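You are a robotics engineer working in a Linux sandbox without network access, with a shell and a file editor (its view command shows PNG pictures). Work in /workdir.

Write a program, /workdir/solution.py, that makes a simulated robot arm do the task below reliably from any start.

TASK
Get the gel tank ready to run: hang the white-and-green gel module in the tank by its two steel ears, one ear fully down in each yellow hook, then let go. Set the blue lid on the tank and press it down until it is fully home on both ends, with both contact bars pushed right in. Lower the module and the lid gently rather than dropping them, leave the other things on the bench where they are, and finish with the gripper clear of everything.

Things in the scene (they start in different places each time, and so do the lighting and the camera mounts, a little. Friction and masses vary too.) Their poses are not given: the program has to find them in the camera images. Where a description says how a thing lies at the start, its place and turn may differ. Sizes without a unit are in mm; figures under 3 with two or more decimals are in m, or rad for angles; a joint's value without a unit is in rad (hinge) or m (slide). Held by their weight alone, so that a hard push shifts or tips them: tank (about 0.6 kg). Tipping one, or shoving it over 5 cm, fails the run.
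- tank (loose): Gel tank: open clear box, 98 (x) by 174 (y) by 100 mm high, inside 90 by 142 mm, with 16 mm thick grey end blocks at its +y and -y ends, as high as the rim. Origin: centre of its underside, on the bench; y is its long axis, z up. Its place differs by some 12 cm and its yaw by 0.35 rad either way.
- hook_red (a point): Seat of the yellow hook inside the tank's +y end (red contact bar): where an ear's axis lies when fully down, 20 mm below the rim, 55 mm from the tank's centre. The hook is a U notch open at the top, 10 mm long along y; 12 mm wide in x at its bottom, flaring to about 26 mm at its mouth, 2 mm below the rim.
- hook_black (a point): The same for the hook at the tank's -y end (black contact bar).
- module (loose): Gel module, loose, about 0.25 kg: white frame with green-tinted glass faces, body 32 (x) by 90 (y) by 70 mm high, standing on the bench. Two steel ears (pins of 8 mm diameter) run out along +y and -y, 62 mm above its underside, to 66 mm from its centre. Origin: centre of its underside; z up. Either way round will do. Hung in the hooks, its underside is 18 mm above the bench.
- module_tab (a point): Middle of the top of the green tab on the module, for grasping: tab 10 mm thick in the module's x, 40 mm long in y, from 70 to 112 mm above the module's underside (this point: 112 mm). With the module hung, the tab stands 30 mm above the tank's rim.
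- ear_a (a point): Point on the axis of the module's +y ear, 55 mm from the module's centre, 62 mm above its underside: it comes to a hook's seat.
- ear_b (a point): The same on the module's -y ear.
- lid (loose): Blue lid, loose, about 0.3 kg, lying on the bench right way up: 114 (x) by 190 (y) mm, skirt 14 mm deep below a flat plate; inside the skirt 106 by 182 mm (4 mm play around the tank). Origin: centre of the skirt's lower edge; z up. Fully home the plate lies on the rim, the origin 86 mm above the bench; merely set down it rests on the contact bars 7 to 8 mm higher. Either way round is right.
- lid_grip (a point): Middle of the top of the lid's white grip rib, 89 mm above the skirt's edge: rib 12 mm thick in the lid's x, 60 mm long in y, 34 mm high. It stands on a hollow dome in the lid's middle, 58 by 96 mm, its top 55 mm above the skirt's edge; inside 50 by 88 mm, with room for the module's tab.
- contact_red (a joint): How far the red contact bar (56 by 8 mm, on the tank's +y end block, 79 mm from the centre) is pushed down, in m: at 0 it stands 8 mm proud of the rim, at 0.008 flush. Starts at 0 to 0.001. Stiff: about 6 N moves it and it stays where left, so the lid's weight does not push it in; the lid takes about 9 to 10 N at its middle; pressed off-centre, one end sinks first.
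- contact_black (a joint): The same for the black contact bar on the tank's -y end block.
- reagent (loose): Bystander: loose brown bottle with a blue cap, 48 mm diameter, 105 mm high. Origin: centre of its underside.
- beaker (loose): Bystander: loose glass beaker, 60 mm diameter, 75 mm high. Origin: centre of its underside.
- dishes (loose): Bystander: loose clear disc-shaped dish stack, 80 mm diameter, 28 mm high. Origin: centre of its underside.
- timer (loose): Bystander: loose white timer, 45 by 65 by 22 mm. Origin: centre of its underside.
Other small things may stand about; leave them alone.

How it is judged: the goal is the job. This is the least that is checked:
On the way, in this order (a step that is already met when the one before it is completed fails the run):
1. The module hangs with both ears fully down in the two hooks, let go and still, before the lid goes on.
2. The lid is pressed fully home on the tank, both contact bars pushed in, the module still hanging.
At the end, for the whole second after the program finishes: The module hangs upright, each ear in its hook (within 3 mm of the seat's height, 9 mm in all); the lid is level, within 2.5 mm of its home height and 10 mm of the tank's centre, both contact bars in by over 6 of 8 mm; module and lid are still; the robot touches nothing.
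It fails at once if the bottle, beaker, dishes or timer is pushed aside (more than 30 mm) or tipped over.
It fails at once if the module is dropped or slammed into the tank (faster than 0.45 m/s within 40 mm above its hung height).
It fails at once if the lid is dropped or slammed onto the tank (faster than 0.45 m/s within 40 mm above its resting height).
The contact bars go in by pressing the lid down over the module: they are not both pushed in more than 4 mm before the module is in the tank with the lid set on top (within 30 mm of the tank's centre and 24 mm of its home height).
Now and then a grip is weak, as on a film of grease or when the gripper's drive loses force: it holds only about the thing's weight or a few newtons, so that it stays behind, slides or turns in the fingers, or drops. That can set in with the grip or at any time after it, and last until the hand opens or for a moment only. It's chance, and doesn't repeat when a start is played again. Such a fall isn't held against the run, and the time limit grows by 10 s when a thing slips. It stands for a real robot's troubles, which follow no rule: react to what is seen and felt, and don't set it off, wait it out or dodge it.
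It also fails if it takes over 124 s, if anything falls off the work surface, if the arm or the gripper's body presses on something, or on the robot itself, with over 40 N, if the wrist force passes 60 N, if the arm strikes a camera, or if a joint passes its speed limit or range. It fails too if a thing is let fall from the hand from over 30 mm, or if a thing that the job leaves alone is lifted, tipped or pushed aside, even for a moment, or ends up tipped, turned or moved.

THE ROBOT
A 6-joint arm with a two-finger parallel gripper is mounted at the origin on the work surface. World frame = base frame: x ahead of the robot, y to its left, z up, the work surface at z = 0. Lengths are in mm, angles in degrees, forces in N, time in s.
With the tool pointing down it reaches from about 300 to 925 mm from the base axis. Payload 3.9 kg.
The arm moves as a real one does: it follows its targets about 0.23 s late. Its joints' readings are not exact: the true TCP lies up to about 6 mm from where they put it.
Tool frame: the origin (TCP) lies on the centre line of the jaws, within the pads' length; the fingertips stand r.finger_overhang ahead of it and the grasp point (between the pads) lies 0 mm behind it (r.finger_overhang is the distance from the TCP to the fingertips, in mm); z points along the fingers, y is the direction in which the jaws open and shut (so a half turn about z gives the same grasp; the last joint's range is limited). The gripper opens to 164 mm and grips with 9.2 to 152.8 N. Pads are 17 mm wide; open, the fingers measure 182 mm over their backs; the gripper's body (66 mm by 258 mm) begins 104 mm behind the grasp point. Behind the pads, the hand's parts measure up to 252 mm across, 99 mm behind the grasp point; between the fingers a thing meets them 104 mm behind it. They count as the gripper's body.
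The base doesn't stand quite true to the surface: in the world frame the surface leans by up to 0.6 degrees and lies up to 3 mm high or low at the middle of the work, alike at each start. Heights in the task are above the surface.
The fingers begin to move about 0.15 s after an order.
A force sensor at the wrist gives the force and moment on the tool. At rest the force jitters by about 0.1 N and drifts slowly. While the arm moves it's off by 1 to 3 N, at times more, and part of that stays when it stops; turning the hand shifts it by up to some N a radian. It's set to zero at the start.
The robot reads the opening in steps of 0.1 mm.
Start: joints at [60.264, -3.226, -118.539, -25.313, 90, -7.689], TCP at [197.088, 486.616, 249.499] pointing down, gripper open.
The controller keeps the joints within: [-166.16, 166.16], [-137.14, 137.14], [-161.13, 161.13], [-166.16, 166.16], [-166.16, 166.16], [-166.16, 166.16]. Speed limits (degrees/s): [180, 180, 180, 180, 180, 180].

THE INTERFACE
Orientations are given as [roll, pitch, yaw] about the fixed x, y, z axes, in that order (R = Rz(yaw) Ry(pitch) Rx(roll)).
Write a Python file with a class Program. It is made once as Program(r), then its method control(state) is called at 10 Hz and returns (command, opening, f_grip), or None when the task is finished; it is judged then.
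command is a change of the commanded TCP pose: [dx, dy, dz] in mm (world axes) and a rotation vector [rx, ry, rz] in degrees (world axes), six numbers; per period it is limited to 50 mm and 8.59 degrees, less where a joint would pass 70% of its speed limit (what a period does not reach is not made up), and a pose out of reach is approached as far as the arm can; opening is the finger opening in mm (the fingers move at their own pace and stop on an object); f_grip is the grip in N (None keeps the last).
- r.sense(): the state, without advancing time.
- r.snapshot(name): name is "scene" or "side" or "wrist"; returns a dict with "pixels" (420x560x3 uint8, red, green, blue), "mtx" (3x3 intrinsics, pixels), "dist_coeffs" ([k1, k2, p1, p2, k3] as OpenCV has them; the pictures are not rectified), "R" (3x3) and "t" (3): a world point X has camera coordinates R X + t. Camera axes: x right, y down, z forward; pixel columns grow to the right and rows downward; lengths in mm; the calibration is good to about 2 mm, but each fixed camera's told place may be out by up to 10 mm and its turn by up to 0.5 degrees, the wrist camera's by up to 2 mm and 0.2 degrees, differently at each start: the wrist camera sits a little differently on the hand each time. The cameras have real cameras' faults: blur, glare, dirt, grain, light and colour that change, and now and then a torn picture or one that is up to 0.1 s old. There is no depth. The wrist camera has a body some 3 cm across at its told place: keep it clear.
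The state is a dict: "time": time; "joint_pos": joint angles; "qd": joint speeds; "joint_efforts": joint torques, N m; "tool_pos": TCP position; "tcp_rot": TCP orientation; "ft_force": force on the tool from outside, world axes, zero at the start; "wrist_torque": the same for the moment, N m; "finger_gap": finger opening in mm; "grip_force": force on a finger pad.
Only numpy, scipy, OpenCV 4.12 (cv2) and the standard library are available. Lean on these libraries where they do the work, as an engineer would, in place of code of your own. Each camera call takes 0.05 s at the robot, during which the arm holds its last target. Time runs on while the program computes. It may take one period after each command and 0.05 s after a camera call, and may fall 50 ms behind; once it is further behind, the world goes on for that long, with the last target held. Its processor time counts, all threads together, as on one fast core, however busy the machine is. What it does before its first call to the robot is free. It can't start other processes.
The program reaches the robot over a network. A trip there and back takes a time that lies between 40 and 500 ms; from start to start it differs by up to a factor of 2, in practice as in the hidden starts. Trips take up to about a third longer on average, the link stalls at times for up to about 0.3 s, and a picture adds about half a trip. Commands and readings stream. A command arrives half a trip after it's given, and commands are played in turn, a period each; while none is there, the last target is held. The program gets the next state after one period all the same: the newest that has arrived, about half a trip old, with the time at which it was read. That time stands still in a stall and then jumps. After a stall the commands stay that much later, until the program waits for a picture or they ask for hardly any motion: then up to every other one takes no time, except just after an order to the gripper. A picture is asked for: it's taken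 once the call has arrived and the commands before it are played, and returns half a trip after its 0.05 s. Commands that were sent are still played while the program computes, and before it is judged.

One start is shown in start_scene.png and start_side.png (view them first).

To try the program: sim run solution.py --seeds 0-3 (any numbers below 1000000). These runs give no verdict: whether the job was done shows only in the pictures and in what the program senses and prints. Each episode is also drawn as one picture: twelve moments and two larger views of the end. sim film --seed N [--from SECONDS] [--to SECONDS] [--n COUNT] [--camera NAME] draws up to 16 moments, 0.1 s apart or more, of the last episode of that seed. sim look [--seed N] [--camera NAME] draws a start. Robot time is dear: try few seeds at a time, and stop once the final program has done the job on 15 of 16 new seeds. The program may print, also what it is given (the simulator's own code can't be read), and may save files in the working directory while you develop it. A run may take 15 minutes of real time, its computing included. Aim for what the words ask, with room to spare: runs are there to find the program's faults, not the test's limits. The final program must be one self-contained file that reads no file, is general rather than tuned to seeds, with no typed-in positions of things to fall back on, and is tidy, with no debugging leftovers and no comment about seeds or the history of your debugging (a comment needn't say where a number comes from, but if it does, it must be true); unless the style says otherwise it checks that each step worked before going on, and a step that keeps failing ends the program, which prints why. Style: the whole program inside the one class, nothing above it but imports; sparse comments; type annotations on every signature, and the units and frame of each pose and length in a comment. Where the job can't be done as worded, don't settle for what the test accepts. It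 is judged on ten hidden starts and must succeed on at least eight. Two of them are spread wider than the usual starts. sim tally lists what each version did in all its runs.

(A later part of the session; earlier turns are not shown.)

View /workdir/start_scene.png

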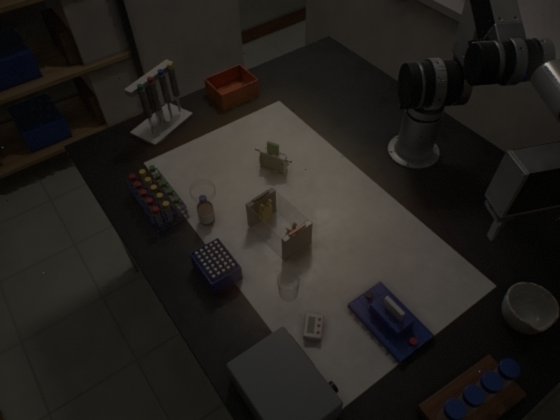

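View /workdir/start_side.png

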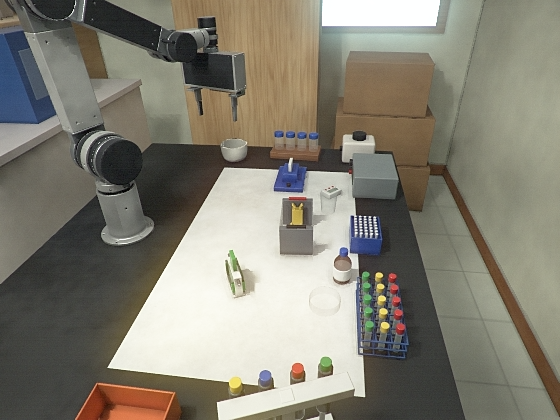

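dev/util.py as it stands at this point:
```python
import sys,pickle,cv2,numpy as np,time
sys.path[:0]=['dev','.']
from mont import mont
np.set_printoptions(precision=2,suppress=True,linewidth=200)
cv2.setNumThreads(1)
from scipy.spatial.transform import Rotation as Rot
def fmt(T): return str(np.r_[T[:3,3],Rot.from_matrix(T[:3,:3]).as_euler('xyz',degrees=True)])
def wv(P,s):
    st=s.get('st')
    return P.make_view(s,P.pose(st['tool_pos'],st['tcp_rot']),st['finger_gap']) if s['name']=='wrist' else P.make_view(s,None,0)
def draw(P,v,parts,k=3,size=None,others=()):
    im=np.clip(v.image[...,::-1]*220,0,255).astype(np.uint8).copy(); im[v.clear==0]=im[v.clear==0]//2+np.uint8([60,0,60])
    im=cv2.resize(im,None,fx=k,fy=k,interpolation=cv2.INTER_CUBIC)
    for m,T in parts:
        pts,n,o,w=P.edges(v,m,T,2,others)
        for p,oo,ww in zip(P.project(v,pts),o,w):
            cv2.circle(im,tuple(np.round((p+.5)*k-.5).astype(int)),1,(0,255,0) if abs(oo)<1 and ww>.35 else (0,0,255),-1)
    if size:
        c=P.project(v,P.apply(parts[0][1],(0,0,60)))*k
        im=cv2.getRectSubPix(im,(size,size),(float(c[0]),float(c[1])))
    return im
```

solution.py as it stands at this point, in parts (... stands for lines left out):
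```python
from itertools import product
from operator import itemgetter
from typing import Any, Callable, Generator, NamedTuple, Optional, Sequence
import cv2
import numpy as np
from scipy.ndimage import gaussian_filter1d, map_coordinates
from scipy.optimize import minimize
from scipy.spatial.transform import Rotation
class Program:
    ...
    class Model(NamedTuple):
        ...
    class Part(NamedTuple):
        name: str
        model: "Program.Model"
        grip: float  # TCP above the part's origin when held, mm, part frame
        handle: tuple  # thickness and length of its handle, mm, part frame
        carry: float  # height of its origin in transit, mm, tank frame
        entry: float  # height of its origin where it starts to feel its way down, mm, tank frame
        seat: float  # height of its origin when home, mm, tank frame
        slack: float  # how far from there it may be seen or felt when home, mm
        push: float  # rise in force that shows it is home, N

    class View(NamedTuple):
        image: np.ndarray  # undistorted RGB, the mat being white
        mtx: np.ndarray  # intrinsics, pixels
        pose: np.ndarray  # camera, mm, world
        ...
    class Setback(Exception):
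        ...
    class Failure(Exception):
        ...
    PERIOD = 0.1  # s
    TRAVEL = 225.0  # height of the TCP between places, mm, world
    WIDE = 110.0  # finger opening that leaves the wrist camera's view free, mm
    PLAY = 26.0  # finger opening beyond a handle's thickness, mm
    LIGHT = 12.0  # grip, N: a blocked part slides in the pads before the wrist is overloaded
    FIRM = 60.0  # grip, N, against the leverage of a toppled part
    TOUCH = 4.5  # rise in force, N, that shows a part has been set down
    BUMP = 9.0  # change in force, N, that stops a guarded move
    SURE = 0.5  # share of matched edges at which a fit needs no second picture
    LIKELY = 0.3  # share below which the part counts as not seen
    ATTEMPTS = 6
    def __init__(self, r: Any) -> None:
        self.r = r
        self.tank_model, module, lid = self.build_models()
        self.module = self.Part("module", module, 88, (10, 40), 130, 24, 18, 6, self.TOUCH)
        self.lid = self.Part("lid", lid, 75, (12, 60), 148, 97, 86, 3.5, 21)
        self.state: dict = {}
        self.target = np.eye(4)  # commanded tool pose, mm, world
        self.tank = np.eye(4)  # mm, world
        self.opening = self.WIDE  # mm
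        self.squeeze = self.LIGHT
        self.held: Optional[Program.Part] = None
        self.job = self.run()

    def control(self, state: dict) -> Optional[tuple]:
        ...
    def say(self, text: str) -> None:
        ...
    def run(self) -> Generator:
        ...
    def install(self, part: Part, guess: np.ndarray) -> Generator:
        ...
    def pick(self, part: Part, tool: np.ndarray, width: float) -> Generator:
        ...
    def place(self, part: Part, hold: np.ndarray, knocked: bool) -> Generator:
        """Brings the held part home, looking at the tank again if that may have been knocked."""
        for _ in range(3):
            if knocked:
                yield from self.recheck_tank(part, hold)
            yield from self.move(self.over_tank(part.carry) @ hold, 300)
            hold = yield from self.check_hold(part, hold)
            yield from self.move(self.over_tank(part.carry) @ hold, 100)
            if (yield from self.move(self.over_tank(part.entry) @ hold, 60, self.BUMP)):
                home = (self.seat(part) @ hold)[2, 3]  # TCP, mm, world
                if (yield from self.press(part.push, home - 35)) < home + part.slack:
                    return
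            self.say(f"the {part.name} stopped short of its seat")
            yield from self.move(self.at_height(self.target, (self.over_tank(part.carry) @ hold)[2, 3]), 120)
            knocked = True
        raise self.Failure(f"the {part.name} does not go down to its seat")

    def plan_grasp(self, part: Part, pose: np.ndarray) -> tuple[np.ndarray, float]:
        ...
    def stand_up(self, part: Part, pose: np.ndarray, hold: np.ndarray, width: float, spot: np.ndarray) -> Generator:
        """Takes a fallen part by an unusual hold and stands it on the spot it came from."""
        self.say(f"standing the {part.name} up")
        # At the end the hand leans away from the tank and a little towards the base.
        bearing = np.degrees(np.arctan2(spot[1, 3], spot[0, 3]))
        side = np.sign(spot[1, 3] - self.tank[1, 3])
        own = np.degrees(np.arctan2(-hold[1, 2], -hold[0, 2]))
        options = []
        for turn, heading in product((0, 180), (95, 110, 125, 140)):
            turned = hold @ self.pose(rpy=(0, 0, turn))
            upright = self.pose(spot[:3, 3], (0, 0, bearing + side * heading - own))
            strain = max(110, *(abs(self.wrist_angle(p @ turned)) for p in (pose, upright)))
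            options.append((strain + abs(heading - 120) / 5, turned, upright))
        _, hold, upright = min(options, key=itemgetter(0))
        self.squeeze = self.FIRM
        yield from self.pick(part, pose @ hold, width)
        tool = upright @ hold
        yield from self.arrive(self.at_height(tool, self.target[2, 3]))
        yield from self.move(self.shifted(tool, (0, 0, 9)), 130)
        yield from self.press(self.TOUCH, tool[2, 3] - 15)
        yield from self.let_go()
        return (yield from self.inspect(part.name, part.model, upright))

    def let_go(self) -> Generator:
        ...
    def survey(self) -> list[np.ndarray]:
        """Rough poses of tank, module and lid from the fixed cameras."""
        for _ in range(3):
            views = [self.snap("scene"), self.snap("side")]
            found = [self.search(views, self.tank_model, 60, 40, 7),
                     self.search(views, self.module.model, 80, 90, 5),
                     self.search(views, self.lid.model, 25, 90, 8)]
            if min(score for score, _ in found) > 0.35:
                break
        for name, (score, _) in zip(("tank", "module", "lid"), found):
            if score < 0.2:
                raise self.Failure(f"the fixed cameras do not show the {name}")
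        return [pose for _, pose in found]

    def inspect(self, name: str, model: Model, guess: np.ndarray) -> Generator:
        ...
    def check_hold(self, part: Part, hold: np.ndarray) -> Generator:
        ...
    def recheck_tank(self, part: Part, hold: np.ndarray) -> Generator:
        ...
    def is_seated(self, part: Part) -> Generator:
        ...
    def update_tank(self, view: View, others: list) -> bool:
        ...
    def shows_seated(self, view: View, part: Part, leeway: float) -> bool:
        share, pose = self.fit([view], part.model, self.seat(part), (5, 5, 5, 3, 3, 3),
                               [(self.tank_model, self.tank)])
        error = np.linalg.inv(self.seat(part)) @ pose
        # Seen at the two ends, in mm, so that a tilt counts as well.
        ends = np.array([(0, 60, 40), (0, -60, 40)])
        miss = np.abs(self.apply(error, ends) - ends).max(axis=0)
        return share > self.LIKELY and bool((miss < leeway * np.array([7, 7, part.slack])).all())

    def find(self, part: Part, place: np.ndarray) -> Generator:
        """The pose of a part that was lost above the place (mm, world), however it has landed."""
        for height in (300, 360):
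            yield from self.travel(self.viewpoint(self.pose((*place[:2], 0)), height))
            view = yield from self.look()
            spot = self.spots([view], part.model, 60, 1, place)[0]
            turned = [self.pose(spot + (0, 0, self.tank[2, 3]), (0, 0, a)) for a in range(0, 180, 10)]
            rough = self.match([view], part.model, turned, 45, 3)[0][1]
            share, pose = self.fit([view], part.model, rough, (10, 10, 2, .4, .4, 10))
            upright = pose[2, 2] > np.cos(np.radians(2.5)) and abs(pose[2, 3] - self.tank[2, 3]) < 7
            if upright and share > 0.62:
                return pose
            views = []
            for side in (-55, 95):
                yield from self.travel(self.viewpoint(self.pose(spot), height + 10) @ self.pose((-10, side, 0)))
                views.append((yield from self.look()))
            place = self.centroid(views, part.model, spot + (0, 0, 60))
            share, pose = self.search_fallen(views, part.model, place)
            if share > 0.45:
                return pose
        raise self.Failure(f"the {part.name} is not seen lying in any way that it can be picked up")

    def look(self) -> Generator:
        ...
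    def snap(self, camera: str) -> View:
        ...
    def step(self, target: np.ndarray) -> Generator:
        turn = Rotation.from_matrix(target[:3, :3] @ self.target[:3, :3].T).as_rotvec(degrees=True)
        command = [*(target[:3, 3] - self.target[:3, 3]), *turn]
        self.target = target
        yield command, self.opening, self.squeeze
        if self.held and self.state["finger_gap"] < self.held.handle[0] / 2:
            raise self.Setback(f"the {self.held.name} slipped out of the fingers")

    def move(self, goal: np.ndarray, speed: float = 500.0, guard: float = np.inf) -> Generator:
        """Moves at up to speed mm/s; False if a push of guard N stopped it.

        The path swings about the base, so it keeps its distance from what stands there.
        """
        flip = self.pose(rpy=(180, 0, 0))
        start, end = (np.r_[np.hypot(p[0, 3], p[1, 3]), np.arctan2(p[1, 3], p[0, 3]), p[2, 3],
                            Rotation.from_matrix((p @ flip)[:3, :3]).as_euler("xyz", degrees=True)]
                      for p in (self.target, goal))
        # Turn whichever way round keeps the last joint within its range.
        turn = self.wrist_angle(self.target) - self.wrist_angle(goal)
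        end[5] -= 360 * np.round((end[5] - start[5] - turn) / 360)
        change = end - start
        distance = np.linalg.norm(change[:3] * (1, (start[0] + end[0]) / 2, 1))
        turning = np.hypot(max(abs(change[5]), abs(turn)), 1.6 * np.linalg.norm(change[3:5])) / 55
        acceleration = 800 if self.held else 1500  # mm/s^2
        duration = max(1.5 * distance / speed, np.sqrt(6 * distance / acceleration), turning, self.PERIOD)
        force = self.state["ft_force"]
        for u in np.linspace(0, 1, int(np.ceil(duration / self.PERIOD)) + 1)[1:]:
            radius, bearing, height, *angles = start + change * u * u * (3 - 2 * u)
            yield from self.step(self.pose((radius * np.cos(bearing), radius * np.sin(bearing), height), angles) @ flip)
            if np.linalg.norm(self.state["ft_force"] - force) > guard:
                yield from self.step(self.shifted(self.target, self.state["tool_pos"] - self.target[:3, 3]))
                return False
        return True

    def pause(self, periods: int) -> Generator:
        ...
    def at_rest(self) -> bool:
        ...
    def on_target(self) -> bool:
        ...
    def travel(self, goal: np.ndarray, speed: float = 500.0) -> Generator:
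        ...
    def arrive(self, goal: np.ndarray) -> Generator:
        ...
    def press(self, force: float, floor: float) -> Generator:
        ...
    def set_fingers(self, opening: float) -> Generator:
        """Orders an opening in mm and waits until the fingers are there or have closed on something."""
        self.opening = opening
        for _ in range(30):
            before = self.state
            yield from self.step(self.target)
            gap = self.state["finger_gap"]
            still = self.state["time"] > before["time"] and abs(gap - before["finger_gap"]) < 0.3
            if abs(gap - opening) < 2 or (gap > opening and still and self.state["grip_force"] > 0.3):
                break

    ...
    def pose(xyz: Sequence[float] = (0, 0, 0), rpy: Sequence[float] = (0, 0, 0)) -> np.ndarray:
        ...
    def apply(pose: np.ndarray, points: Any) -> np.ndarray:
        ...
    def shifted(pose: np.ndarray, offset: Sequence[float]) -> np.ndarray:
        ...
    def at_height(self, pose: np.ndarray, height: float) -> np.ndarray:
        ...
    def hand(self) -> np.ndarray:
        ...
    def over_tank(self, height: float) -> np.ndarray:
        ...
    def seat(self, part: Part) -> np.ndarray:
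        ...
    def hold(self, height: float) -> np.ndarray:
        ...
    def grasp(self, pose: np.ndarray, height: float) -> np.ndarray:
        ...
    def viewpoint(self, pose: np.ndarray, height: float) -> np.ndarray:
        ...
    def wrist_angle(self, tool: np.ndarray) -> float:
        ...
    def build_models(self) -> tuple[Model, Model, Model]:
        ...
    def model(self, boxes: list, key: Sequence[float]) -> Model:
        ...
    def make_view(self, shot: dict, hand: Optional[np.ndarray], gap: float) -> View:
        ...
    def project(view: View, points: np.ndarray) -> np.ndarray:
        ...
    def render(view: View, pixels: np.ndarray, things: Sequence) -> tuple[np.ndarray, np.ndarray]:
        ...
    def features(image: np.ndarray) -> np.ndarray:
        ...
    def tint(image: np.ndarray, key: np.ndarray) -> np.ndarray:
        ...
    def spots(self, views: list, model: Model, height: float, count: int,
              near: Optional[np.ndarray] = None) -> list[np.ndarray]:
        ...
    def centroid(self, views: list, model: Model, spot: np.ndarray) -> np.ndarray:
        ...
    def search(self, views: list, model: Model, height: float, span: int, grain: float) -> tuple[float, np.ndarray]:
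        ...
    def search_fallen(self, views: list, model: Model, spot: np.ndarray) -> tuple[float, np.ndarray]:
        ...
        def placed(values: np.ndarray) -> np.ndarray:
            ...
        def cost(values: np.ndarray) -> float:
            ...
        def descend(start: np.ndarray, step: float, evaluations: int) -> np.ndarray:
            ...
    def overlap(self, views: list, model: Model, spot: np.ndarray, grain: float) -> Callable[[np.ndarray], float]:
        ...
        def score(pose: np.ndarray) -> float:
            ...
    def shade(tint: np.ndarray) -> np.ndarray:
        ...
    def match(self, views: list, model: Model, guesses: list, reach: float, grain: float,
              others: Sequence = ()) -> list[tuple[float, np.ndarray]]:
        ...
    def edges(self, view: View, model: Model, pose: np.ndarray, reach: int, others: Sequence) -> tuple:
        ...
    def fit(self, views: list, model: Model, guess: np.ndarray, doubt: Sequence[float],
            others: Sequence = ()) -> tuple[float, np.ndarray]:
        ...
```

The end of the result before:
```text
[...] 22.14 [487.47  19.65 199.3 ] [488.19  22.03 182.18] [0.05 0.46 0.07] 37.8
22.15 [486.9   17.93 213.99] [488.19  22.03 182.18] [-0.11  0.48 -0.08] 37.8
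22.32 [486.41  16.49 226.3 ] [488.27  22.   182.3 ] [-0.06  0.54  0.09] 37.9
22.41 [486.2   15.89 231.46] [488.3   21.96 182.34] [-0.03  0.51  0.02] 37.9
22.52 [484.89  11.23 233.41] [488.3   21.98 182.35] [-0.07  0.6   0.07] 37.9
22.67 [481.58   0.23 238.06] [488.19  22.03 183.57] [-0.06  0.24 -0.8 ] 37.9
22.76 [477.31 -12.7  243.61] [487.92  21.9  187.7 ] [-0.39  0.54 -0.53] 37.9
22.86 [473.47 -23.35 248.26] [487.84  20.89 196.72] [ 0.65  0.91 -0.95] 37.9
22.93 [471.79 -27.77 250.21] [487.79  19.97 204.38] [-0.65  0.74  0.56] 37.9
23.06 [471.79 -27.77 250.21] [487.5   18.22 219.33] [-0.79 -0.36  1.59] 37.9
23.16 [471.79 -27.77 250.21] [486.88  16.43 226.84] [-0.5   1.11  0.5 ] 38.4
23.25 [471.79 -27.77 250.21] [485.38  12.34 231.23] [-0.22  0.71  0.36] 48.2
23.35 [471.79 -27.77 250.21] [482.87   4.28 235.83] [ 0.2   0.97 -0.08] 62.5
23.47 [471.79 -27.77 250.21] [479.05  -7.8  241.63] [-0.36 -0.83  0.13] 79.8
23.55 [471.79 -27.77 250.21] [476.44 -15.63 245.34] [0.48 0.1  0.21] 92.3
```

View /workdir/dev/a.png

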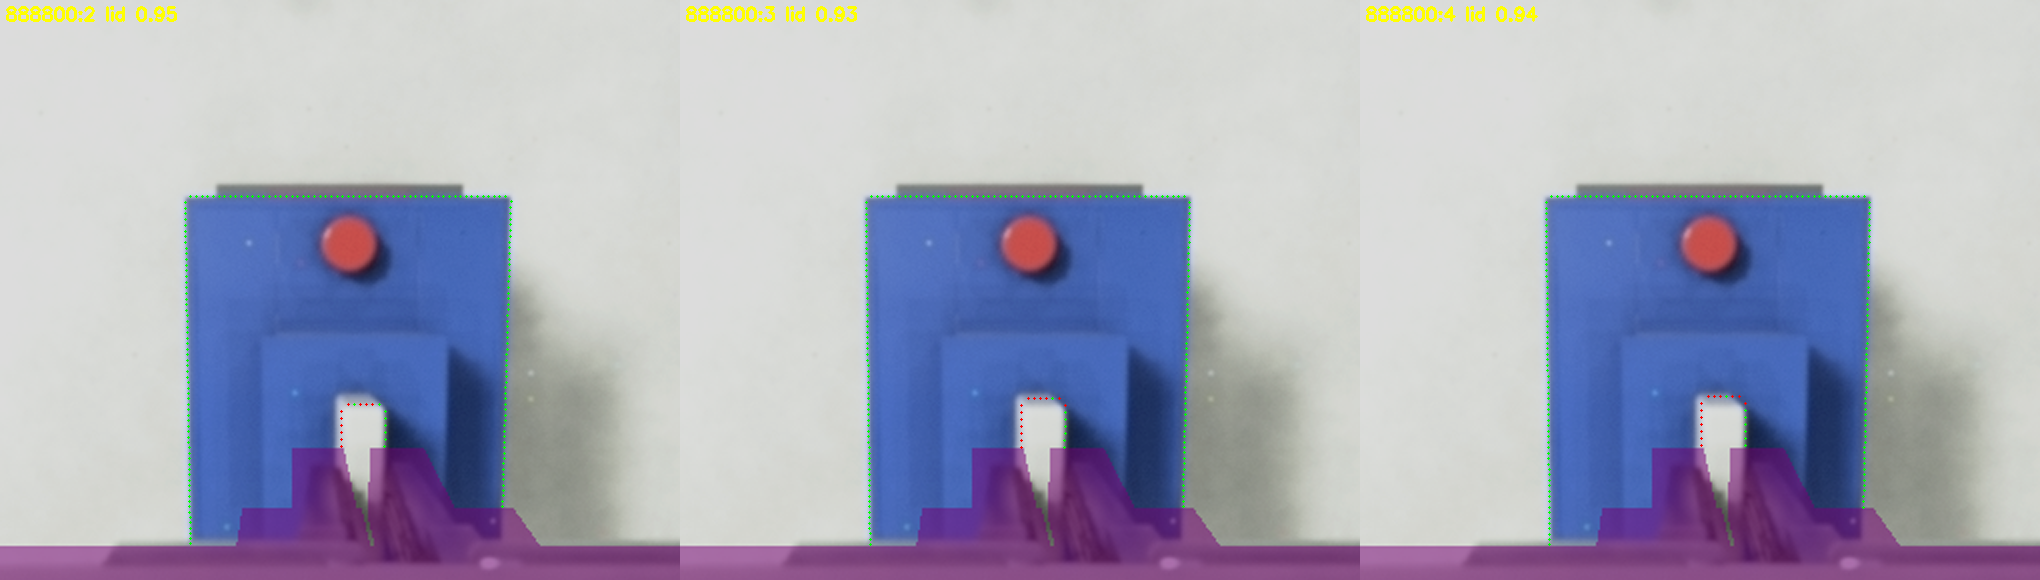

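```bash
cd /workdir; sim film --seed 2 --from 30.4 --to 32 --n 4 --camera wrist; sim film --seed 0 --help >/dev/null; python3 - <<'E'
s=open('/workdir/solution.py').read()
def rep(a,b):
    global s
    assert a in s,a; s=s.replace(a,b)
rep("148, 97, 86","152, 97, 86")
rep('''        for _ in range(3):
            if knocked:''','''        for _ in range(3):
            hold = yield from self.check_hold(part, hold)
            yield from self.move(self.at_height(self.target, (self.over_tank(part.carry) @ hold)[2, 3]), 120)
            if knocked:''')
rep("self.over_tank(part.entry) @ hold, 60, self.BUMP)","self.over_tank(part.entry) @ hold, 50, self.BUMP, 16)")
rep('''guard: float = np.inf) -> Generator:
        """Moves at up to speed mm/s; False if a push of guard N stopped it.

        The path swings about the base, so it keeps its distance from what stands there.
''','''guard: float = np.inf, lead: float = np.inf) -> Generator:
        """Moves at up to speed mm/s; False if a push of guard N stopped it.

        The target runs at most lead mm ahead of the last reading, which bounds the overshoot at a stop.
        The path swings about the base, so it keeps its distance from what stands there.
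''')
rep('''        for u in np.linspace(0, 1, int(np.ceil(duration / self.PERIOD)) + 1)[1:]:
            radius, bearing, height, *angles = start + change * u * u * (3 - 2 * u)
            yield from self.step(self.pose((radius * np.cos(bearing), radius * np.sin(bearing), height), angles) @ flip)
            if np.linalg.norm(self.state["ft_force"] - force) > guard:
                yield from self.step(self.shifted(self.target, self.state["tool_pos"] - self.target[:3, 3]))
                return False
        return True
''','''        periods = int(np.ceil(duration / self.PERIOD))
        done = 0
        for _ in range(periods + 150):
            u = (done + 1) / periods
            radius, bearing, height, *angles = start + change * u * u * (3 - 2 * u)
            point = self.pose((radius * np.cos(bearing), radius * np.sin(bearing), height), angles) @ flip
            advance = np.linalg.norm(point[:3, 3] - self.state["tool_pos"]) < lead
            yield from self.step(point if advance else self.target)
            done += advance
            if np.linalg.norm(self.state["ft_force"] - force) > guard:
                break
            if done == periods:
                return True
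        yield from self.step(self.shifted(self.target, self.state["tool_pos"] - self.target[:3, 3]))
        return False
''')
rep("@ hold, 50, self.BUMP, 16)","@ hold, 32, self.BUMP, 16)")
rep('''        self.opening = opening
        for _ in range(30):
''','''        self.opening = opening
        start = self.state["finger_gap"]  # mm
        for _ in range(30):
''')
rep('(gap > opening and still and self.state["grip_force"] > 0.3)','(opening < gap < start - 8 and still and self.state["grip_force"] > 0.3)')
rep("(95, 110, 125, 140)","(75, 90, 105, 120)")
rep('''            options.append((strain + abs(heading - 120) / 5, turned, upright))
''','''            # With the wrist nearer the base than this, the arm folds up to its joints' limits.
            folded = max(550 - np.linalg.norm(self.apply(upright @ turned, (0, 0, -300))[:2]), 0)  # mm
            options.append((strain + folded / 2 - heading / 5, turned, upright))
''')
rep("        # At the end the hand leans away from the tank and a little towards the base.","        # At the end the hand leans sideways, away from the tank.")
rep("        slack: float  # how far from there it may be seen or felt when home, mm","        slack: tuple  # how far from there it may be seen or felt when home, mm, tank frame")
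rep("24, 18, 6, self.TOUCH","24, 18, (7, 7, 6), self.TOUCH"); rep("86, 3.5, 21","86, (14, 14, 3.5), 21")
rep("home + part.slack:","home + part.slack[2]:"); rep("np.array([7, 7, part.slack])","np.array(part.slack)")
open('/workdir/solution.py','w').write(s)
E
cat > dev/inj2.py <<'E'
class _Inj(_Log):
    done=False
    def key(s): return int(s.r.shots[0]['pixels'].astype(np.int64).sum()%100000) if s.r.shots else 0
    def pick(s,part,tool,width):
        if s.key()==88800: tool=tool@s.pose((3,0,-14),(0,7,0))
        if s.key() in (13053,20515) and not s.done:
            s.done=True
            yield from s.move(tool@s.pose((0,0,-45))); s.opening=36; yield from s.move(tool,70); yield from s.set_fingers(0)
            yield from s.move(s.shifted(tool,(0,0,10))@s.pose(rpy=(30 if s.key()==13053 else -30,0,0)))
            yield from s.set_fingers(110); s.opening=110
            raise s.Setback('toppled on purpose')
        yield from super().pick(part,tool,width)
    def check_hold(s,part,hold):
        h=yield from super().check_hold(part,hold); print('  hold',round(s.state['time']),_f(h)); return h
    def plan_grasp(s,part,pose):
        h,w=super().plan_grasp(part,pose); print('  plan',round(s.state['time']),_f(pose),'|',_f(h),w); return h,w
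    def press(s,f,floor):
        print('  joints',np.round(s.state['joint_pos']),round(s.state['time']))
        return (yield from super().press(f,floor))
Program=_Inj
VERB=False
E
cp $(ls -t pics/part_*_2.png | head -1) dev/b.png; python3 dev/mk.py dev/inj2.py; sim run dev/run.py --seeds 0,11,19
```

View /workdir/dev/b.png

```text
picture: /workdir/pics/part_3_2.png
seed 0: ran (52.44 s, 2.73 s of it while the program computed)
  peaks (forces smoothed over 0.04 s; joint_speed as a share of its limit): {'wrist_N': 26.75, 'joint_speed': 0.34}
  printed:
      plan 8 493.0 292.8 6.4 0.1 0.0 12.2 | 0.0 0.0 88.0 180.0 0.0 90.0 10
    13 s: the module has shifted in the fingers
      hold 13 0.0 3.8 99.8 -179.9 -7.0 90.0
      hold 16 0.1 3.4 100.3 -179.8 -7.1 90.0
      joints [ -10.    3. -137.  -51.   97.  -81.] 22
      plan 31 473.8 -314.6 4.8 -0.0 -0.3 -13.2 | 0.0 0.0 75.0 180.0 0.0 90.0 12
    36 s: the lid has shifted in the fingers
      hold 36 -0.2 4.4 91.9 180.0 -6.5 90.0
      hold 39 -0.5 3.4 91.7 180.0 -7.4 90.0
      joints [ -10.   -6. -131.  -36.   98.  -81.] 43
    51 s: done: the module hangs in its hooks and the lid is home
      id 888800
seed 11: ran (86.74 s, 5.03 s of it while the program computed)
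  peaks (forces smoothed over 0.04 s; joint_speed as a share of its limit): {'wrist_N': 25.31, 'joint_speed': 0.43}
  printed:
      plan 9 425.5 -190.4 3.6 -0.0 0.1 -4.6 | 0.0 0.0 88.0 180.0 0.0 90.0 10
    14 s: toppled on purpose
      plan 21 383.9 -187.2 3.5 -0.1 1.7 -5.1 | 0.0 0.0 88.0 180.0 0.0 90.0 10
    28 s: the module slipped out of the fingers
      plan 31 384.9 -186.4 3.3 -0.0 -0.1 -5.1 | 0.0 0.0 88.0 180.0 0.0 90.0 10
      hold 37 -0.4 1.2 88.2 -180.0 0.4 90.1
      hold 39 -0.5 1.8 88.1 -180.0 0.8 90.2
      joints [  -7.   20. -116.  -46.   89.  -78.] 46
      plan 56 488.0 203.4 5.7 0.4 -0.4 -19.4 | 0.0 0.0 75.0 180.0 0.0 90.0 12
    60 s: the lid slipped out of the fingers
      plan 63 489.7 203.7 6.5 -0.3 0.4 160.5 | 0.0 0.0 75.0 180.0 0.0 90.0 12
      hold 69 -0.9 3.0 79.1 -180.0 0.4 90.0
      hold 72 -0.7 3.0 78.8 -179.9 1.0 90.0
      joints [  -7.   14. -111.  -34.   89.  -78.] 76
    85 s: done: the module hangs in its hooks and the lid is home
      id 913053
seed 19: ran (76.43 s, 4.64 s of it while the program computed)
  peaks (forces smoothed over 0.04 s; joint_speed as a share of its limit): {'wrist_N': 26.99, 'joint_speed': 0.59}
  printed:
      plan 9 536.0 -313.1 2.6 0.0 -0.3 -7.2 | 0.0 0.0 88.0 180.0 0.0 90.0 10
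    15 s: toppled on purpose
      plan 23 580.8 -317.8 3.7 0.0 -1.4 -7.8 | 0.0 0.0 88.0 180.0 0.0 90.0 10
      hold 30 1.5 1.4 89.3 -179.8 0.5 90.1
      hold 33 1.2 1.9 88.6 -179.8 0.9 90.1
      joints [ -16.   11. -128.  -49.   89.  -88.] 41
      plan 51 526.1 336.9 6.2 0.3 -0.0 -5.1 | 0.0 0.0 75.0 180.0 0.0 90.0 12
      hold 57 0.9 2.1 80.3 -180.0 0.3 90.1
      hold 61 0.9 1.9 80.1 -180.0 0.5 90.1
      joints [ -16.    3. -123.  -36.   90.  -89.] 65
    75 s: done: the module hangs in its hooks and the lid is home
      id 320515
seed 0 drawn, picture: /workdir/pics/film_67_0.png
seed 11 drawn, picture: /workdir/pics/film_67_11.png
seed 19 drawn, picture: /workdir/pics/film_67_19.png
3 run
```

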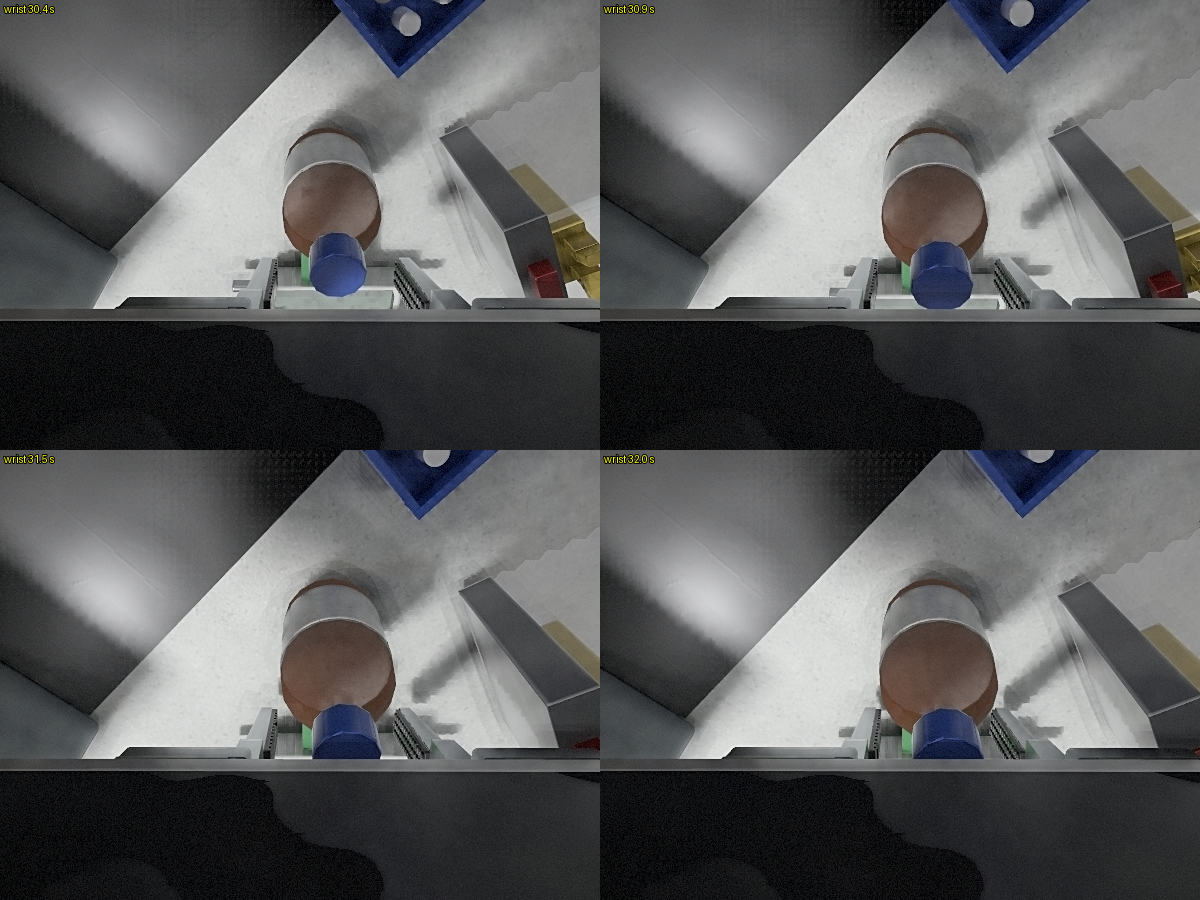

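```bash
cd /workdir; python3 - <<'E'
import sys,glob; sys.path.insert(0,'dev')
from util import *
log,sh,fits=pickle.load(open(f'data/r_913053.pkl','rb'))
for s,T,o,h in log:
    if 25.5<s['time']<28 or 58.5<s['time']<60.3: print(f"{s['time']:.2f}",T[2,3].round(1),s['tool_pos'],s['ft_force'],o,round(s['finger_gap'],1),round(s['grip_force'],1),h)
s=open('/workdir/solution.py').read()
def rep(a,b):
    global s
    assert a in s,a; s=s.replace(a,b)
rep("lid, 75,","lid, 74,")
rep('''            if upright and share > 0.62:
                return pose
''','''            if upright and share > 0.62:
                return self.fit([view], part.model, pose, (10, 10, 2, .4, .4, 10))[1]
''') if 0 else None
open('/workdir/solution.py','w').write(s)
E
sed -i 's/(0,0,10))@s.pose(rpy=(30 if s.key()==13053 else -30,0,0))/(0,0,0))@s.pose((0,-55,20),(-45,0,0))/; s/yield from s.set_fingers(110); s.opening=110/yield from s.pause(8); yield from s.set_fingers(150)/' dev/inj2.py; grep -n "rpy\|-45" dev/inj2.py
```

```text
25.54 91.5 [ 388.79 -187.34  133.66] [-0.87 -0.32  1.05] 36.0 36.0 0.0 None
25.68 91.5 [ 388.28 -187.02  127.08] [-0.1   0.46  0.49] 36.0 36.0 0.0 None
25.78 91.5 [ 388.02 -186.89  120.67] [0.19 0.45 0.81] 36.0 36.0 0.0 None
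25.88 91.5 [ 387.77 -186.72  114.3 ] [-0.31  0.02  0.66] 0 36.0 0.0 None
25.93 91.5 [ 387.69 -186.7   111.65] [0.15 0.03 0.15] 0 36.0 0.0 None
26.01 91.5 [ 387.5  -186.71  106.55] [-0.29 -0.72 -0.4 ] 0 36.0 0.0 None
26.18 91.5 [ 387.06 -186.77   97.75] [ 0.13 -0.14 -0.1 ] 0 36.0 0.0 None
26.22 91.5 [ 386.98 -186.83   96.57] [-0.02 -0.4  -0.13] 0 36.0 0.0 None
26.27 91.5 [ 386.9  -186.84   95.13] [-0.31 -0.86 -0.4 ] 0 36.0 0.0 None
26.37 91.5 [ 386.81 -186.88   93.39] [-0.32 -0.48 -0.01] 0 36.0 0.0 None
26.57 91.5 [ 386.85 -186.96   92.38] [-0.1  -0.27  0.11] 0 19.8 0.0 None
26.67 91.5 [ 386.81 -186.98   92.24] [-0.5  -0.38  1.05] 0 10.0 12.0 None
26.76 94.0 [ 386.85 -187.     92.21] [-0.46  0.7   1.68] 0 10.0 12.0 module
26.88 101.1 [ 386.82 -186.99   92.18] [-0.52 -0.12  1.2 ] 0 10.0 12.0 module
26.97 111.7 [ 386.84 -187.     92.18] [-0.57 -0.21  1.22] 0 10.0 12.0 module
27.07 125.1 [ 386.84 -187.01   92.15] [-0.42 -0.34  1.21] 0 10.0 12.0 module
27.13 140.2 [ 386.8  -187.     92.13] [-0.44 -0.42  1.28] 0 10.0 12.0 module
27.23 156.3 [ 386.81 -186.99   92.12] [-0.37 -0.31  1.35] 0 10.0 12.0 module
27.37 172.4 [ 386.78 -186.98   92.13] [ 0.26 -0.99 -0.02] 0 10.0 12.0 module
27.48 187.5 [ 385.68 -186.2    92.88] [-0.29 -0.12 -2.33] 0 10.0 12.0 module
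27.56 200.9 [ 385.78 -186.29   96.62] [-0.27 -0.4  -2.67] 0 10.0 12.0 module
27.66 211.5 [ 386.06 -186.49  104.19] [-0.62 -1.13 -2.09] 0 10.0 12.0 module
27.71 218.6 [ 386.21 -186.56  109.01] [-0.32 -0.18 -0.61] 0 10.0 12.0 module
27.80 221.1 [ 386.41 -186.7   118.38] [-0.81 -0.19 -1.11] 0 9.8 12.0 module
27.98 221.1 [ 386.86 -187.01  142.44] [-0.63  1.    0.17] 26.72 0.7 0.0 None
58.54 80.6 [487.56 203.55  81.67] [ 0.07 -0.13  0.27] 0 38.0 0.0 None
58.66 80.6 [487.54 203.52  81.44] [-0.09 -0.23  0.43] 0 33.0 0.0 None
58.76 80.6 [487.55 203.53  81.36] [ 0.03 -0.22  0.49] 0 19.4 0.0 None
58.85 80.6 [487.5  203.63  81.31] [ 0.06 -0.6   0.94] 0 12.0 12.0 None
58.94 82.8 [487.51 203.61  81.31] [ 0.17 -0.76  1.31] 0 12.0 12.0 lid
59.05 88.9 [487.55 203.62  81.34] [ 0.18 -0.69  1.59] 0 12.0 12.0 lid
59.15 98.3 [487.55 203.62  81.3 ] [ 0.31 -0.45  1.58] 0 12.0 12.0 lid
59.24 110.3 [487.55 203.62  81.31] [ 0.32 -0.4   1.56] 0 12.0 12.0 lid
59.36 124.2 [487.51 203.64  81.29] [ 0.3  -0.34  1.63] 0 12.0 12.0 lid
59.45 139.5 [487.54 203.62  81.29] [ 0.37 -0.34  1.69] 0 12.0 12.0 lid
59.52 155.4 [487.3  203.55  81.35] [0.79 0.27 0.94] 0 12.0 12.0 lid
59.60 171.3 [486.29 203.29  82.15] [-0.42 -0.08 -1.86] 0 11.9 12.0 lid
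59.67 186.6 [486.15 203.25  85.16] [-0.5  -0.74 -1.66] 0 11.9 12.0 lid
59.86 200.5 [487.13 203.5   99.84] [-0.73 -0.27 -0.13] 0 11.8 12.0 lid
59.95 200.5 [487.49 203.57 107.96] [ 0.4  -1.27 -0.13] 29.6 3.6 0.0 None
60.04 200.5 [487.49 203.58 117.8 ] [ 0.14 -0.6  -0.38] 29.6 0.5 0.0 None
60.08 200.5 [487.56 203.63 123.03] [-0.3  -0.45  0.27] 29.6 0.5 0.0 None
60.18 200.5 [487.77 203.63 136.92] [-0.78  0.44 -0.45] 29.6 0.5 0.0 None
8:            yield from s.move(tool@s.pose((0,0,-45))); s.opening=36; yield from s.move(tool,70); yield from s.set_fingers(0)
9:            yield from s.move(s.shifted(tool,(0,0,0))@s.pose((0,-55,20),(-45,0,0)))
```

```bash
cd /workdir; sed -i 's/s.pose((0,-55,20),(-45,0,0))/s.pose((0,-55,10),(-42,0,0))/; s/set_fingers(150)/set_fingers(80)/' dev/inj2.py; python3 dev/mk.py dev/inj2.py; sim run dev/run.py --seeds 11,19
```

```text
seed 11: stopped at 12.36 s: the arm or the gripper's body pressed on something with over 40 N (12.36 s, 1.02 s of it while the program computed)
  peaks (forces smoothed over 0.04 s; joint_speed as a share of its limit): {'wrist_N': 28.21, 'joint_speed': 0.61}
  printed:
      plan 8 425.5 -190.5 3.4 -0.0 0.1 -4.5 | 0.0 0.0 88.0 180.0 0.0 90.0 10
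seed 19: ran (119.66 s, 5.31 s of it while the program computed)
  peaks (forces smoothed over 0.04 s; joint_speed as a share of its limit): {'wrist_N': 28.53, 'joint_speed': 0.61}
  printed:
      plan 8 536.0 -313.1 3.0 0.1 -0.3 -7.2 | 0.0 0.0 88.0 180.0 0.0 90.0 10
    14 s: toppled on purpose
      plan 22 527.3 -309.7 22.0 -104.1 83.9 68.9 | -4.7 0.0 89.7 180.0 -70.0 0.0 40
    22 s: standing the module up
      joints [ -63.   25. -108.   -3.  153.   47.] 41
    58 s: the module slipped out of the fingers
      plan 64 491.7 -275.2 4.6 0.1 -0.2 60.4 | 0.0 0.0 88.0 180.0 0.0 90.0 10
      hold 71 0.8 -0.6 88.8 -179.8 0.1 90.0
      hold 77 0.8 -0.4 89.4 -179.7 0.3 90.1
      joints [ -16.   11. -128.  -49.   90.  -89.] 84
      plan 95 526.1 337.0 6.3 0.3 -0.0 -5.1 | 0.0 0.0 74.0 180.0 0.0 90.0 12
      hold 101 0.9 2.4 76.1 180.0 0.4 90.0
      hold 104 0.9 2.1 75.8 179.9 0.5 90.1
      joints [ -16.    3. -123.  -37.   90.  -89.] 108
    118 s: done: the module hangs in its hooks and the lid is home
      id 320515
seed 11 drawn, picture: /workdir/pics/film_69_11.png
seed 19 drawn, picture: /workdir/pics/film_69_19.png
2 run
```

```bash
cd /workdir; python3 - <<'E'
import sys,glob; sys.path.insert(0,'dev')
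from util import *
log,sh,fits=pickle.load(open(f'data/r_320515.pkl','rb'))
last=None; t0=-9
for i,(s,T,o,h) in enumerate(log[:-1]):
    if s['time']>t0+1.45 and s['time']>21: t0=s['time']; print(f"{s['time']:.1f}",fmt(T),s['joint_pos'].round(),s['ft_force'][2].round(1),o,h)
E
```

View /workdir/pics/film_69_19.png

```text
21.1 [ 543. -354.  310.  180.    0.   90.] [ -50.   -6. -110.  -14.   90. -140.] 0.1 110.0 None
25.7 [ 539.52 -352.67  307.62 -179.82   -0.6    87.22] [ -39.   10.  -93.  -14.   90. -129.] -0.4 66.0 None
27.3 [ 428.47 -304.93  230.16 -174.    -20.08   -3.2 ] [ -44.    7. -101.  -14.   97. -100.] 0.4 66.0 None
28.8 [ 421.23 -301.46  218.17 -173.62  -21.38   -9.23] [ -55.   -6. -138.  -53.  110.  -45.] -0.4 66.0 None
30.2 [ 427.17 -300.71   51.33 -173.62  -21.38   -9.23] [ -55.   25. -148.  -94.  110.  -45.] -1.6 66.0 None
31.8 [ 438.12 -299.13   24.35 -173.62  -21.38   -9.23] [ -53.   36. -147. -105.  109.  -43.] -0.1 0 None
33.3 [ 438.12 -299.13   57.7  -173.62  -21.38   -9.23] [ -53.   38. -147. -106.  109.  -43.] -0.0 0 module
34.8 [ 438.12 -299.13  257.49 -173.62  -21.38   -9.23] [ -53.    7. -143.  -72.  109.  -43.] -2.4 0 module
36.3 [ 473.19 -306.87  257.49 -176.02   13.    -56.65] [ -49.   -7. -129.  -42.  103.  -30.] -2.6 0 module
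37.8 [ 525.5  -315.47  257.49 -179.53   63.23 -125.95] [-50.  19. -83.  16. 112.  32.] -2.3 0 module
39.4 [ 532.63 -316.38  257.49 -180.     70.   -135.29] [ -63.   18. -101.   11.  153.   47.] -2.5 0 module
40.8 [ 532.63 -316.38  121.37 -180.     70.   -135.29] [ -63.   20. -104.    6.  153.   47.] -2.5 0 module
42.4 [ 532.63 -316.38   99.91 -180.     70.   -135.29] [ -63.   32. -111.  -13.  153.   47.] -2.2 0 module
43.9 [ 532.63 -316.38   95.76 -180.     70.   -135.29] [ -63.   32. -111.  -14.  153.   47.] -2.4 0 module
45.3 [ 532.63 -316.38   91.69 -180.     70.   -135.29] [ -63.   33. -111.  -14.  153.   47.] -2.2 0 module
46.8 [ 532.63 -316.38   94.48 -180.     70.   -135.29] [ -63.   33. -111.  -14.  153.   47.] 1.5 65.36 None
48.3 [ 499.24 -349.44  210.   -180.     70.   -135.29] [ -66.   32. -108.   -6.  152.   42.] -0.5 110.0 None
49.8 [ 502.09 -308.01  220.49  180.     29.19  -82.82] [-63.  24. -92.  15. 138.  41.] -0.4 110.0 None
51.4 [ 502.2  -278.96  228.    180.      0.    -45.29] [ -38.    9. -106.  -17.   92.   17.] 0.0 110.0 None
52.8 [ 524.02 -295.67  172.28 -179.97    0.04  -41.27] [ -36.    5. -114.  -29.   90.    9.] -0.5 36.0 None
54.4 [ 538.05 -306.61   91.12 -179.95    0.07  -38.67] [ -36.   19. -115.  -45.   90.    3.] -0.2 36.0 None
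55.9 [ 538.05 -306.61  125.18 -179.95    0.07  -38.67] [ -36.   23. -117.  -51.   90.    2.] -0.3 0 module
58.3 [ 538.05 -306.61  222.49 -179.95    0.07  -38.67] [ -36.   11. -108.  -29.   90.    2.] 0.0 26.48 None
59.8 [ 538.08 -306.9   272.61 -179.95    0.07  -38.06] [ -36.   11. -108.  -29.   90.    2.] 0.1 110.0 None
61.2 [ 538.56 -340.1   291.87 -179.99    0.02   51.98] [ -37.    8. -101.  -20.   90.  -25.] -0.1 110.0 None
62.8 [ 537.96 -353.86  299.11 -180.      0.     89.34] [ -39.   10.  -96.  -16.   90. -123.] -0.7 36.0 None
64.4 [ 526.07 -331.59  254.73 -179.93    0.02   56.65] [ -40.   10.  -95.  -16.   90. -129.] 0.5 36.0 None
66.0 [ 491.59 -275.73  136.36 -179.76    0.07  -29.64] [ -37.   10. -117.  -37.   90.  -40.] 0.1 36.0 None
67.5 [ 491.63 -275.55   92.62 -179.76    0.07  -29.64] [ -37.   16. -126.  -52.   90.   -7.] 0.2 0 None
69.0 [ 491.63 -275.55  188.82 -179.76    0.07  -29.64] [ -37.   18. -127.  -54.   90.   -7.] -1.6 0 module
71.0 [ 492.97 -274.95  223.3  -179.76    0.07  -28.82] [ -37.    4. -116.  -30.   90.   -7.] -2.0 0 module
72.5 [ 641.5  -177.39  223.22 -179.83   -0.06   65.69] [ -32.    8. -111.  -29.   90.  -31.] -2.6 0 module
74.4 [ 641.56 -159.73  223.21 -179.84   -0.07   72.55] [-20.  18. -99. -26.  90. -93.] -2.2 0 module
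75.9 [ 531.64  -82.93  223.77 -179.71    0.12   72.81] [ -17.    3. -116.  -30.   90.  -90.] -3.2 0 module
77.4 [ 531.65  -82.91  219.55 -179.71    0.12   72.81] [ -16.    0. -120.  -30.   90.  -89.] -2.4 0 module
78.9 [ 531.69  -82.83  195.34 -179.71    0.12   72.81] [ -16.    2. -121.  -32.   90.  -89.] -2.4 0 module
80.3 [ 531.73  -82.75  170.77 -179.71    0.12   72.81] [ -16.    4. -123.  -37.   90.  -89.] -2.3 0 module
81.9 [ 531.77  -82.67  146.19 -179.71    0.12   72.81] [ -16.    7. -125.  -42.   90.  -89.] -1.8 0 module
83.4 [ 531.81  -82.59  123.42 -179.71    0.12   72.81] [ -16.    9. -127.  -46.   90.  -89.] -2.3 0 module
85.0 [ 531.82  -82.57  115.4  -179.71    0.12   72.81] [ -16.   12. -129.  -50.   90.  -89.] -2.1 0 module
86.5 [ 531.82  -82.57  111.82 -179.71    0.12   72.81] [ -16.   12. -129.  -51.   90.  -89.] -2.1 0 module
88.0 [ 531.82  -82.57  111.81 -179.71    0.12   72.81] [ -16.   13. -129.  -52.   90.  -89.] 11.0 0 module
89.5 [ 532.    -82.55  144.21 -179.71    0.12   72.81] [ -16.   13. -129.  -51.   90.  -89.] -0.2 35.96 None
91.0 [ 516.72 -128.26  249.22  179.96   -0.21   72.76] [ -16.    2. -122.  -34.   90.  -89.] -0.0 110.0 None
92.4 [542.33 -51.99 244.41 179.97  -0.17  75.78] [ -22.   -2. -118.  -25.   90.  -94.] -0.4 110.0 None
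94.0 [521.66 286.25 225.   180.     0.    88.  ] [  15.    6. -112.  -29.   90.  -70.] -1.0 110.0 None
95.5 [525.87 333.54 130.86 179.98  -0.29  85.05] [  22.    8. -111.  -29.   90.  -66.] -0.3 38.0 None
97.0 [526.04 336.6   80.34 179.97  -0.3   84.88] [  26.   23. -116.  -50.   90.  -59.] 0.1 0 None
98.5 [526.04 336.6  139.4  179.97  -0.3   84.88] [  26.   25. -117.  -53.   90.  -59.] 5.1 0 lid
100.8 [526.04 336.6  232.55 179.97  -0.3   84.88] [  26.   11. -106.  -28.   90.  -59.] -3.3 0 lid
102.4 [558.98  12.55 232.55 179.93   0.09  75.54] [  17.    9. -109.  -28.   90.  -65.] -2.9 0 lid
104.6 [532.41 -80.51 231.97 179.91   0.31  72.61] [ -16.   -0. -119.  -29.   90.  -89.] -3.0 0 lid
106.1 [532.45 -80.42 207.88 179.91   0.31  72.61] [ -16.    1. -120.  -31.   90.  -89.] -2.4 0 lid
107.6 [532.49 -80.34 184.65 179.91   0.31  72.61] [ -16.    3. -122.  -35.   90.  -89.] -2.4 0 lid
109.1 [532.5  -80.32 174.6  179.91   0.31  72.61] [ -16.    5. -124.  -39.   90.  -89.] -2.9 0 lid
110.6 [532.5  -80.32 169.07 179.91   0.31  72.61] [ -16.    5. -125.  -40.   90.  -89.] -1.5 0 lid
112.1 [532.5  -80.32 165.42 179.91   0.31  72.61] [ -16.    6. -125.  -41.   90.  -89.] 8.4 0 lid
113.5 [532.5  -80.32 161.64 179.91   0.31  72.61] [ -16.    6. -125.  -42.   90.  -89.] 8.6 0 lid
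115.0 [532.5  -80.32 165.38 179.91   0.31  72.61] [ -16.    6. -125.  -42.   90.  -89.] 24.9 38.0 None
116.5 [ 522.68 -111.41  237.3   179.95   -0.03   72.58] [ -16.    6. -125.  -41.   90.  -89.] -0.8 110.0 None
```

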